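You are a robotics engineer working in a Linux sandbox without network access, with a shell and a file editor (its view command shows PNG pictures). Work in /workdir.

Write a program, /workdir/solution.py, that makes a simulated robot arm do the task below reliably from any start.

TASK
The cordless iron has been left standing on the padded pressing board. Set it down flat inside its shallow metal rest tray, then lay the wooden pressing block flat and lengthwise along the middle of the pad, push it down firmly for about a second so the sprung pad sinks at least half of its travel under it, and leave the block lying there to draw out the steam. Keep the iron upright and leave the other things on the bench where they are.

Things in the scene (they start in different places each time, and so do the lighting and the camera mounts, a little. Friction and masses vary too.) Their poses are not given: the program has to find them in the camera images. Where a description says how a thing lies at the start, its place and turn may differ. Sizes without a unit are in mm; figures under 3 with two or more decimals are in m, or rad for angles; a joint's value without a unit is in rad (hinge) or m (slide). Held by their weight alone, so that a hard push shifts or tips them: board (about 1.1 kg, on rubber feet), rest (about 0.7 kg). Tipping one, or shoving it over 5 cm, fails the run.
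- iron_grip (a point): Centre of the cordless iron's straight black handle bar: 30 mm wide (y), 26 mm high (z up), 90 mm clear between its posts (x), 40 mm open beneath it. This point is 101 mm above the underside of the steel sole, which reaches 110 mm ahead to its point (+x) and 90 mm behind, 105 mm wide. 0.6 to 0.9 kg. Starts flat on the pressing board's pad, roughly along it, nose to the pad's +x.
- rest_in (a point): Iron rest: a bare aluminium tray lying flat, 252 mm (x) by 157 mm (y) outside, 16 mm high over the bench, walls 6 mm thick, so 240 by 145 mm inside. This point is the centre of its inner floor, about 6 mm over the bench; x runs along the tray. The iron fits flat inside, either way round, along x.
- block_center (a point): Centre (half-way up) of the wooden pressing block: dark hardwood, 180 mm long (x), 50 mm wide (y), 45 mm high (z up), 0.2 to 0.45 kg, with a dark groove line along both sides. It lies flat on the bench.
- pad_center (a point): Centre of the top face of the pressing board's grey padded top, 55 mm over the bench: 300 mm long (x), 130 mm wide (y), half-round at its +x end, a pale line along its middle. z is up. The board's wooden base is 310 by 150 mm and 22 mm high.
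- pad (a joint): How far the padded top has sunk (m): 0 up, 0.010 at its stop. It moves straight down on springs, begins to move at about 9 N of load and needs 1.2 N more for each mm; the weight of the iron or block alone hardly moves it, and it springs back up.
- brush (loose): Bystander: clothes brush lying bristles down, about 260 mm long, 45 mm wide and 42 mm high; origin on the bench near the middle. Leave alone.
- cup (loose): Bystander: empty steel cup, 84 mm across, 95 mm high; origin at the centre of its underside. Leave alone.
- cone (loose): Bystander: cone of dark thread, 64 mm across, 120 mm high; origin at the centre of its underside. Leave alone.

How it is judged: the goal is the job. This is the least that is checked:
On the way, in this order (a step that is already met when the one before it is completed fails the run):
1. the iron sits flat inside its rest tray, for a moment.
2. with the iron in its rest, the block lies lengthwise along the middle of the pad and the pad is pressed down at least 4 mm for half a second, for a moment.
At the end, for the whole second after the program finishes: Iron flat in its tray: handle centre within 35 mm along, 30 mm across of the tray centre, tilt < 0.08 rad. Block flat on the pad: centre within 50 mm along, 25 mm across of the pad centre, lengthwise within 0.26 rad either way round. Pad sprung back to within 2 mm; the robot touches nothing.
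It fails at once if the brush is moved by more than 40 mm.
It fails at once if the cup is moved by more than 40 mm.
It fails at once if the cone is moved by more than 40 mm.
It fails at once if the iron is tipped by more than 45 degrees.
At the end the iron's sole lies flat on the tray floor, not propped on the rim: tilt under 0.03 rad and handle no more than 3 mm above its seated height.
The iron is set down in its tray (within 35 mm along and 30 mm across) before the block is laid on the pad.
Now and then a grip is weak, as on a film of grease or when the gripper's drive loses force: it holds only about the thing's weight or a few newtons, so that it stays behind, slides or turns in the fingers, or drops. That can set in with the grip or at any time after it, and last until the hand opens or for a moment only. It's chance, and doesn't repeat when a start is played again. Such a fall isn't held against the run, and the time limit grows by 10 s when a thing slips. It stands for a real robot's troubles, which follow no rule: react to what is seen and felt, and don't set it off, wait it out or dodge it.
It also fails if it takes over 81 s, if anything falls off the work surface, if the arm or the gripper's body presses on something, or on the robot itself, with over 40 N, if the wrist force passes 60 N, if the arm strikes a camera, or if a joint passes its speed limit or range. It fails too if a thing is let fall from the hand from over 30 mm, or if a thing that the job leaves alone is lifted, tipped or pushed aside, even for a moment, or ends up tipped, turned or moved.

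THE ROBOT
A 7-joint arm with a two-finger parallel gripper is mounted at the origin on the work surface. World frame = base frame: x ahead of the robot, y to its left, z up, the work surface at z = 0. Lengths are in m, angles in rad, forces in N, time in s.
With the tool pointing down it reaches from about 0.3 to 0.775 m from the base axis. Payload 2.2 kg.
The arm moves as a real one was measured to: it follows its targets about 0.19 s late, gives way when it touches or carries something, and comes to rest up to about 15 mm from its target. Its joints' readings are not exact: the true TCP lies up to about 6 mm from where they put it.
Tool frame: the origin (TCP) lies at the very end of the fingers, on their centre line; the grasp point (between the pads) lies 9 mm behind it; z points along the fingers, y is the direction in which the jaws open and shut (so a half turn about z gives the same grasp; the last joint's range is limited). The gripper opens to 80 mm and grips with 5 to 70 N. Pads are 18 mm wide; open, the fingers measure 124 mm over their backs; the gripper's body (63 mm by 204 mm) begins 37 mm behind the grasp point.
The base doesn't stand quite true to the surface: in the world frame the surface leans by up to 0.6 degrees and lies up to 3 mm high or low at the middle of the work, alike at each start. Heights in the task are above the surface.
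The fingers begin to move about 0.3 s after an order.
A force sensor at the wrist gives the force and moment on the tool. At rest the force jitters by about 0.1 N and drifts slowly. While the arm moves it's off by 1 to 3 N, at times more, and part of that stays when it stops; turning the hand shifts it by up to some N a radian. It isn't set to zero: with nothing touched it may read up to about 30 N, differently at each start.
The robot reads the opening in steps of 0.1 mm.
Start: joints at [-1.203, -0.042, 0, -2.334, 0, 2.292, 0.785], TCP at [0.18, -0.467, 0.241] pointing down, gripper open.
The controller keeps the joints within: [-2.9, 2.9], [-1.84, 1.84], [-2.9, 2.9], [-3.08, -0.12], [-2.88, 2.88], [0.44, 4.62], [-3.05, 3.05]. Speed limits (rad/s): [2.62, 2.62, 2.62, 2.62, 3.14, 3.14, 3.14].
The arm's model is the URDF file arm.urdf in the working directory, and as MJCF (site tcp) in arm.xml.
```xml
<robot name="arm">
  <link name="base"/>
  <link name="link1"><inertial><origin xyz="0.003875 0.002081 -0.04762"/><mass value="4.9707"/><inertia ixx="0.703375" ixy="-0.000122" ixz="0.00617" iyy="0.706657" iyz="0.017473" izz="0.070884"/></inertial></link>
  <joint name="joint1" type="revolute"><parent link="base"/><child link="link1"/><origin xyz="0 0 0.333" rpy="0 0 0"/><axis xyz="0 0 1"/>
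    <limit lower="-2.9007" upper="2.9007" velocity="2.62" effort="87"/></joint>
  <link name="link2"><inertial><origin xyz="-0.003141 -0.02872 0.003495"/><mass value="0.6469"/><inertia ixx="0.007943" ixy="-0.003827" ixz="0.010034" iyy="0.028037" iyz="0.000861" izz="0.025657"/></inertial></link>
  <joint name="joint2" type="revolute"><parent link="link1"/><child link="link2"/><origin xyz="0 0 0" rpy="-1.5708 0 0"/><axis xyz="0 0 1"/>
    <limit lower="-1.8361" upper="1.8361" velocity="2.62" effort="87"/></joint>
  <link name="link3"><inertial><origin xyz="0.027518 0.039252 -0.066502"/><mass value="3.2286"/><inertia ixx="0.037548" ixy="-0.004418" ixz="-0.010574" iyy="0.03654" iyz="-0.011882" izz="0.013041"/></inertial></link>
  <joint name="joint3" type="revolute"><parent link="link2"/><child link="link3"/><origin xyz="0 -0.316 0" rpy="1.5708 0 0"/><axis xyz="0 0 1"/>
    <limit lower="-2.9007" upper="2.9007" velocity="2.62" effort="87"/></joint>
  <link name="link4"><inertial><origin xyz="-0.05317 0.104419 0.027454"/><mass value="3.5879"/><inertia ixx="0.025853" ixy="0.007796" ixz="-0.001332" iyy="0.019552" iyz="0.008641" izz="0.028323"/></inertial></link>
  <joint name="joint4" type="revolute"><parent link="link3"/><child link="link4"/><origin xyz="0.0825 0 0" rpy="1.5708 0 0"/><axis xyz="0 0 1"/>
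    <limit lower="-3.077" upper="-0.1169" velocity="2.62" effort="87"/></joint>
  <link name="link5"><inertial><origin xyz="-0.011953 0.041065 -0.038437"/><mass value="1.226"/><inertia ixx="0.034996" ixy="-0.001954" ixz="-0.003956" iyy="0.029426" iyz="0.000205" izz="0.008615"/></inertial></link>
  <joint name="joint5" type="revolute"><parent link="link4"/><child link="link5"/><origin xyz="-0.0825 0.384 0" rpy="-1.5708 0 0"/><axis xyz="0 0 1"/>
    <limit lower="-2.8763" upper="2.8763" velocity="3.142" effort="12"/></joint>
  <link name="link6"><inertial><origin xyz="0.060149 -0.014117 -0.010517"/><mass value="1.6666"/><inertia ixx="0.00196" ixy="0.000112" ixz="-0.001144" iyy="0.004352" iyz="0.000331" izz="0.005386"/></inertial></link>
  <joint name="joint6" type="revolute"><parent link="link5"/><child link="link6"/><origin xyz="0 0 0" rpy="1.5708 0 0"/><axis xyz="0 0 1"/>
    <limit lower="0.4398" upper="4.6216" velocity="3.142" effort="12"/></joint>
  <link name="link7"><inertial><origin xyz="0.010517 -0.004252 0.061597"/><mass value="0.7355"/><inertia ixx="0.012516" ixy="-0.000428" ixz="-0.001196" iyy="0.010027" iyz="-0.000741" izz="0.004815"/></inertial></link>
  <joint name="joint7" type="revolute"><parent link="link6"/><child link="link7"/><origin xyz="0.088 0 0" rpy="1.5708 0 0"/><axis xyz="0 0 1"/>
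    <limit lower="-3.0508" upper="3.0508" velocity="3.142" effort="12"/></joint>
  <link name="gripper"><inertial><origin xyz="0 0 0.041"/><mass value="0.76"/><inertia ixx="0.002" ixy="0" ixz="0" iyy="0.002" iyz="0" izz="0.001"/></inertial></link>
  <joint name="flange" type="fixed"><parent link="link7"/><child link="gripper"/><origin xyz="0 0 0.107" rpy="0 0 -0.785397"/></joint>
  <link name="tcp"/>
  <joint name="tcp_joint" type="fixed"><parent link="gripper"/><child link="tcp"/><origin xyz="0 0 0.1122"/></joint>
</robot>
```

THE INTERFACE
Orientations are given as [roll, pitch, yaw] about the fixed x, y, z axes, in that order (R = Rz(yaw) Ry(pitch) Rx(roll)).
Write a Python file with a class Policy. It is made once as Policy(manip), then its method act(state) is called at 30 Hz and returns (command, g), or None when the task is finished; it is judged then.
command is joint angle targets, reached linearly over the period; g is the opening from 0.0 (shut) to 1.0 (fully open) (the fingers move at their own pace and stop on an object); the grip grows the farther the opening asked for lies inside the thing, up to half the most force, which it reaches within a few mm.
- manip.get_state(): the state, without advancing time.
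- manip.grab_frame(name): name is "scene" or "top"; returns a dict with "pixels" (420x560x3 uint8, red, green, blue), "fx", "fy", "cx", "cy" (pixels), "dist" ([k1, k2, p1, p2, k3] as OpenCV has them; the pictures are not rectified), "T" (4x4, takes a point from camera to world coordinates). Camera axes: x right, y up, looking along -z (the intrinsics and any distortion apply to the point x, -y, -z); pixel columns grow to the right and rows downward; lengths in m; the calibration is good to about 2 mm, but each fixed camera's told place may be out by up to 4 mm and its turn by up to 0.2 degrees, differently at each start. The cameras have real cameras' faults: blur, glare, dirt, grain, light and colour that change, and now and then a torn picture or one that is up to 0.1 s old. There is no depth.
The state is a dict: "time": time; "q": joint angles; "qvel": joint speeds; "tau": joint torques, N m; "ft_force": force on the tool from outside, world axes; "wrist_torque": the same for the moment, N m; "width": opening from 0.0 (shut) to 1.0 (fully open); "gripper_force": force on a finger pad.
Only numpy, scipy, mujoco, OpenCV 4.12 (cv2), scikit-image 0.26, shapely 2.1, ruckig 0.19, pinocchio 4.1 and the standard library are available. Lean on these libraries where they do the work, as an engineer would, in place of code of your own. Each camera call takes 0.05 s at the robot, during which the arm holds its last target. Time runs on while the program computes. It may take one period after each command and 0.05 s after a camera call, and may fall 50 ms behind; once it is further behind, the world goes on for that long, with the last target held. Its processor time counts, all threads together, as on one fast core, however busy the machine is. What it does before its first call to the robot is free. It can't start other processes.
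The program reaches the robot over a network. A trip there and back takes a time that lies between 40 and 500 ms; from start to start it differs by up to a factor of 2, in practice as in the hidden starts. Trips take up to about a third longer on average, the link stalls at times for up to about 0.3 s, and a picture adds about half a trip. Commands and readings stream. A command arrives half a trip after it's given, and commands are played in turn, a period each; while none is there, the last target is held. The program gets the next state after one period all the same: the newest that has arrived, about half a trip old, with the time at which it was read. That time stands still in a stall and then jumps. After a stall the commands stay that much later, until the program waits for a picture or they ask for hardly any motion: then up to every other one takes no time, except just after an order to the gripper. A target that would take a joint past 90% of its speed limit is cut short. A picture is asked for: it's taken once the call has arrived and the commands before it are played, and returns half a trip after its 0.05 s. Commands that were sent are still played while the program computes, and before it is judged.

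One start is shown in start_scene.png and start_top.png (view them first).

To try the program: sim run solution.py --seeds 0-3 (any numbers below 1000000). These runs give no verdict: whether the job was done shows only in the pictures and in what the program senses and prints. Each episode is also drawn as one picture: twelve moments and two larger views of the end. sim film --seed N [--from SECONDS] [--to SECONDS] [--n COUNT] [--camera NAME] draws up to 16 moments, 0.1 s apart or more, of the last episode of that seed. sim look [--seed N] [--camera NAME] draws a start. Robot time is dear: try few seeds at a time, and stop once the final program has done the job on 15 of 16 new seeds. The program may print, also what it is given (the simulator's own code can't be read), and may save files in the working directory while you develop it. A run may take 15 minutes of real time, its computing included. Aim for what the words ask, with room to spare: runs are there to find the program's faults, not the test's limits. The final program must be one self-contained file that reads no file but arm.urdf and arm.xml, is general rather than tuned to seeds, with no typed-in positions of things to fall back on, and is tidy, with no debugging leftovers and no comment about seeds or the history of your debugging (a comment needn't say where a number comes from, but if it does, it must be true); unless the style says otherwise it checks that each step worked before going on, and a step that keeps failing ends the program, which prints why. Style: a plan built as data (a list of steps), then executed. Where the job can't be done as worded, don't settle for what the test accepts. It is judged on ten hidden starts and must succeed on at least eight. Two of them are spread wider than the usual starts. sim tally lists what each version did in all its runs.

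```bash
cd /workdir; ls -la; cat arm.xml; sim --help; nproc
```

View /workdir/start_scene.png

View /workdir/start_top.png

```text
total 648
drwxr-xr-x  3 agent agent   4096 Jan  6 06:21 .
drwxr-xr-x 23 root  root    4096 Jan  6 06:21 ..
-rw-r--r--  1 agent agent   3568 Jan  1  1970 arm.urdf
-rw-r--r--  1 agent agent   2541 Jan  1  1970 arm.xml
drwxr-xr-x  2 agent agent   4096 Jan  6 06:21 pics
-rw-r--r--  1 agent agent 391481 Jan  1  1970 start_scene.png
-rw-r--r--  1 agent agent 247828 Jan  1  1970 start_top.png
<mujoco model="arm">
  <compiler angle="radian" eulerseq="XYZ"/>
  <worldbody>
    <body name="link1" pos="0 0 0.333" euler="0 0 0">
      <joint name="joint1" axis="0 0 1" range="-2.9007 2.9007" armature="0.187"/>
      <inertial pos="0.003875 0.002081 -0.04762" mass="4.9707" fullinertia="0.703375 0.706657 0.070884 -0.000122 0.00617 0.017473"/>
      <body name="link2" pos="0 0 0" euler="-1.5708 0 0">
        <joint name="joint2" axis="0 0 1" range="-1.8361 1.8361" armature="0.0886"/>
        <inertial pos="-0.003141 -0.02872 0.003495" mass="0.6469" fullinertia="0.007943 0.028037 0.025657 -0.003827 0.010034 0.000861"/>
        <body name="link3" pos="0 -0.316 0" euler="1.5708 0 0">
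          <joint name="joint3" axis="0 0 1" range="-2.9007 2.9007" armature="0.0942"/>
          <inertial pos="0.027518 0.039252 -0.066502" mass="3.2286" fullinertia="0.037548 0.03654 0.013041 -0.004418 -0.010574 -0.011882"/>
          <body name="link4" pos="0.0825 0 0" euler="1.5708 0 0">
            <joint name="joint4" axis="0 0 1" range="-3.077 -0.1169" armature="0.119"/>
            <inertial pos="-0.05317 0.104419 0.027454" mass="3.5879" fullinertia="0.025853 0.019552 0.028323 0.007796 -0.001332 0.008641"/>
            <body name="link5" pos="-0.0825 0.384 0" euler="-1.5708 0 0">
              <joint name="joint5" axis="0 0 1" range="-2.8763 2.8763" armature="0.0706"/>
              <inertial pos="-0.011953 0.041065 -0.038437" mass="1.226" fullinertia="0.034996 0.029426 0.008615 -0.001954 -0.003956 0.000205"/>
              <body name="link6" pos="0 0 0" euler="1.5708 0 0">
                <joint name="joint6" axis="0 0 1" range="0.4398 4.6216" armature="0.0382"/>
                <inertial pos="0.060149 -0.014117 -0.010517" mass="1.6666" fullinertia="0.00196 0.004352 0.005386 0.000112 -0.001144 0.000331"/>
                <body name="link7" pos="0.088 0 0" euler="1.5708 0 0">
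                  <joint name="joint7" axis="0 0 1" range="-3.0508 3.0508" armature="0.0348"/>
                  <inertial pos="0.010517 -0.004252 0.061597" mass="0.7355" fullinertia="0.012516 0.010027 0.004815 -0.000428 -0.001196 -0.000741"/>
                  <body name="gripper" pos="0 0 0.107" euler="0 0 -0.785397">
                    <inertial pos="0 0 0.041" mass="0.76" diaginertia="0.002 0.002 0.001"/>
                    <site name="tcp" pos="0 0 0.1122"/>
                  </body>
                </body>
              </body>
            </body>
          </body>
        </body>
      </body>
    </body>
  </worldbody>
</mujoco>usage: sim [-h] {run,look,film,tally} ...

positional arguments:
  {run,look,film,tally}

options:
  -h, --help            show this help message and exit
4
```

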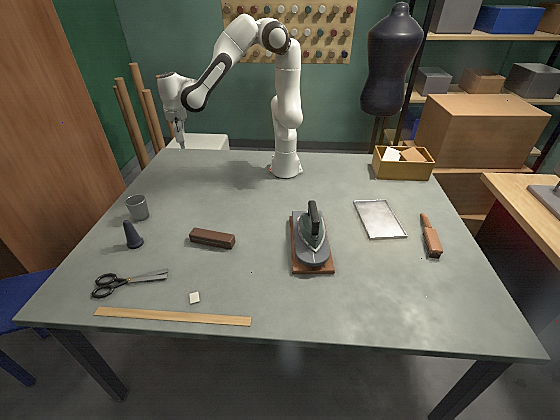

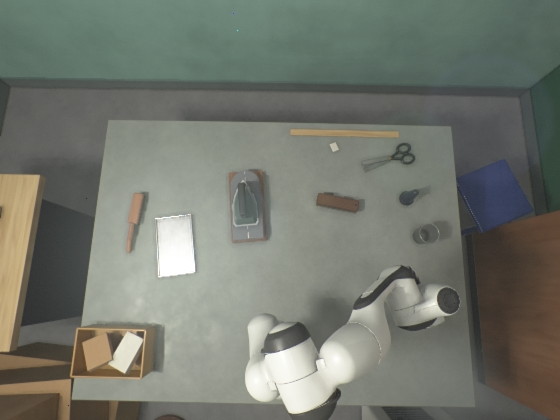

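```bash
cd /workdir; for c in run look film tally; do sim $c -h; done; ls pics; sim look --seed 1; sim look --seed 1 --camera top; ls pics; python3 -c "import matplotlib" 
```

```text
usage: sim run [-h] [--seeds SEEDS] [--film] program

positional arguments:
  program

options:
  -h, --help     show this help message and exit
  --seeds SEEDS
  --film
usage: sim look [-h] [--seed SEED] [--camera CAMERA]

options:
  -h, --help       show this help message and exit
  --seed SEED
  --camera CAMERA
usage: sim film [-h] [--seed SEED] [--from START] [--to STOP] [--n N]
                [--camera CAMERA]

options:
  -h, --help       show this help message and exit
  --seed SEED
  --from START
  --to STOP
  --n N
  --camera CAMERA
usage: sim tally [-h] [program]

positional arguments:
  program

options:
  -h, --help  show this help message and exit
picture: /workdir/pics/look_1.png
picture: /workdir/pics/look_2.png
look_1.png
look_2.png
Traceback (most recent call last):
  File "<string>", line 1, in <module>
    import matplotlib
ModuleNotFoundError: No module named 'matplotlib'
```

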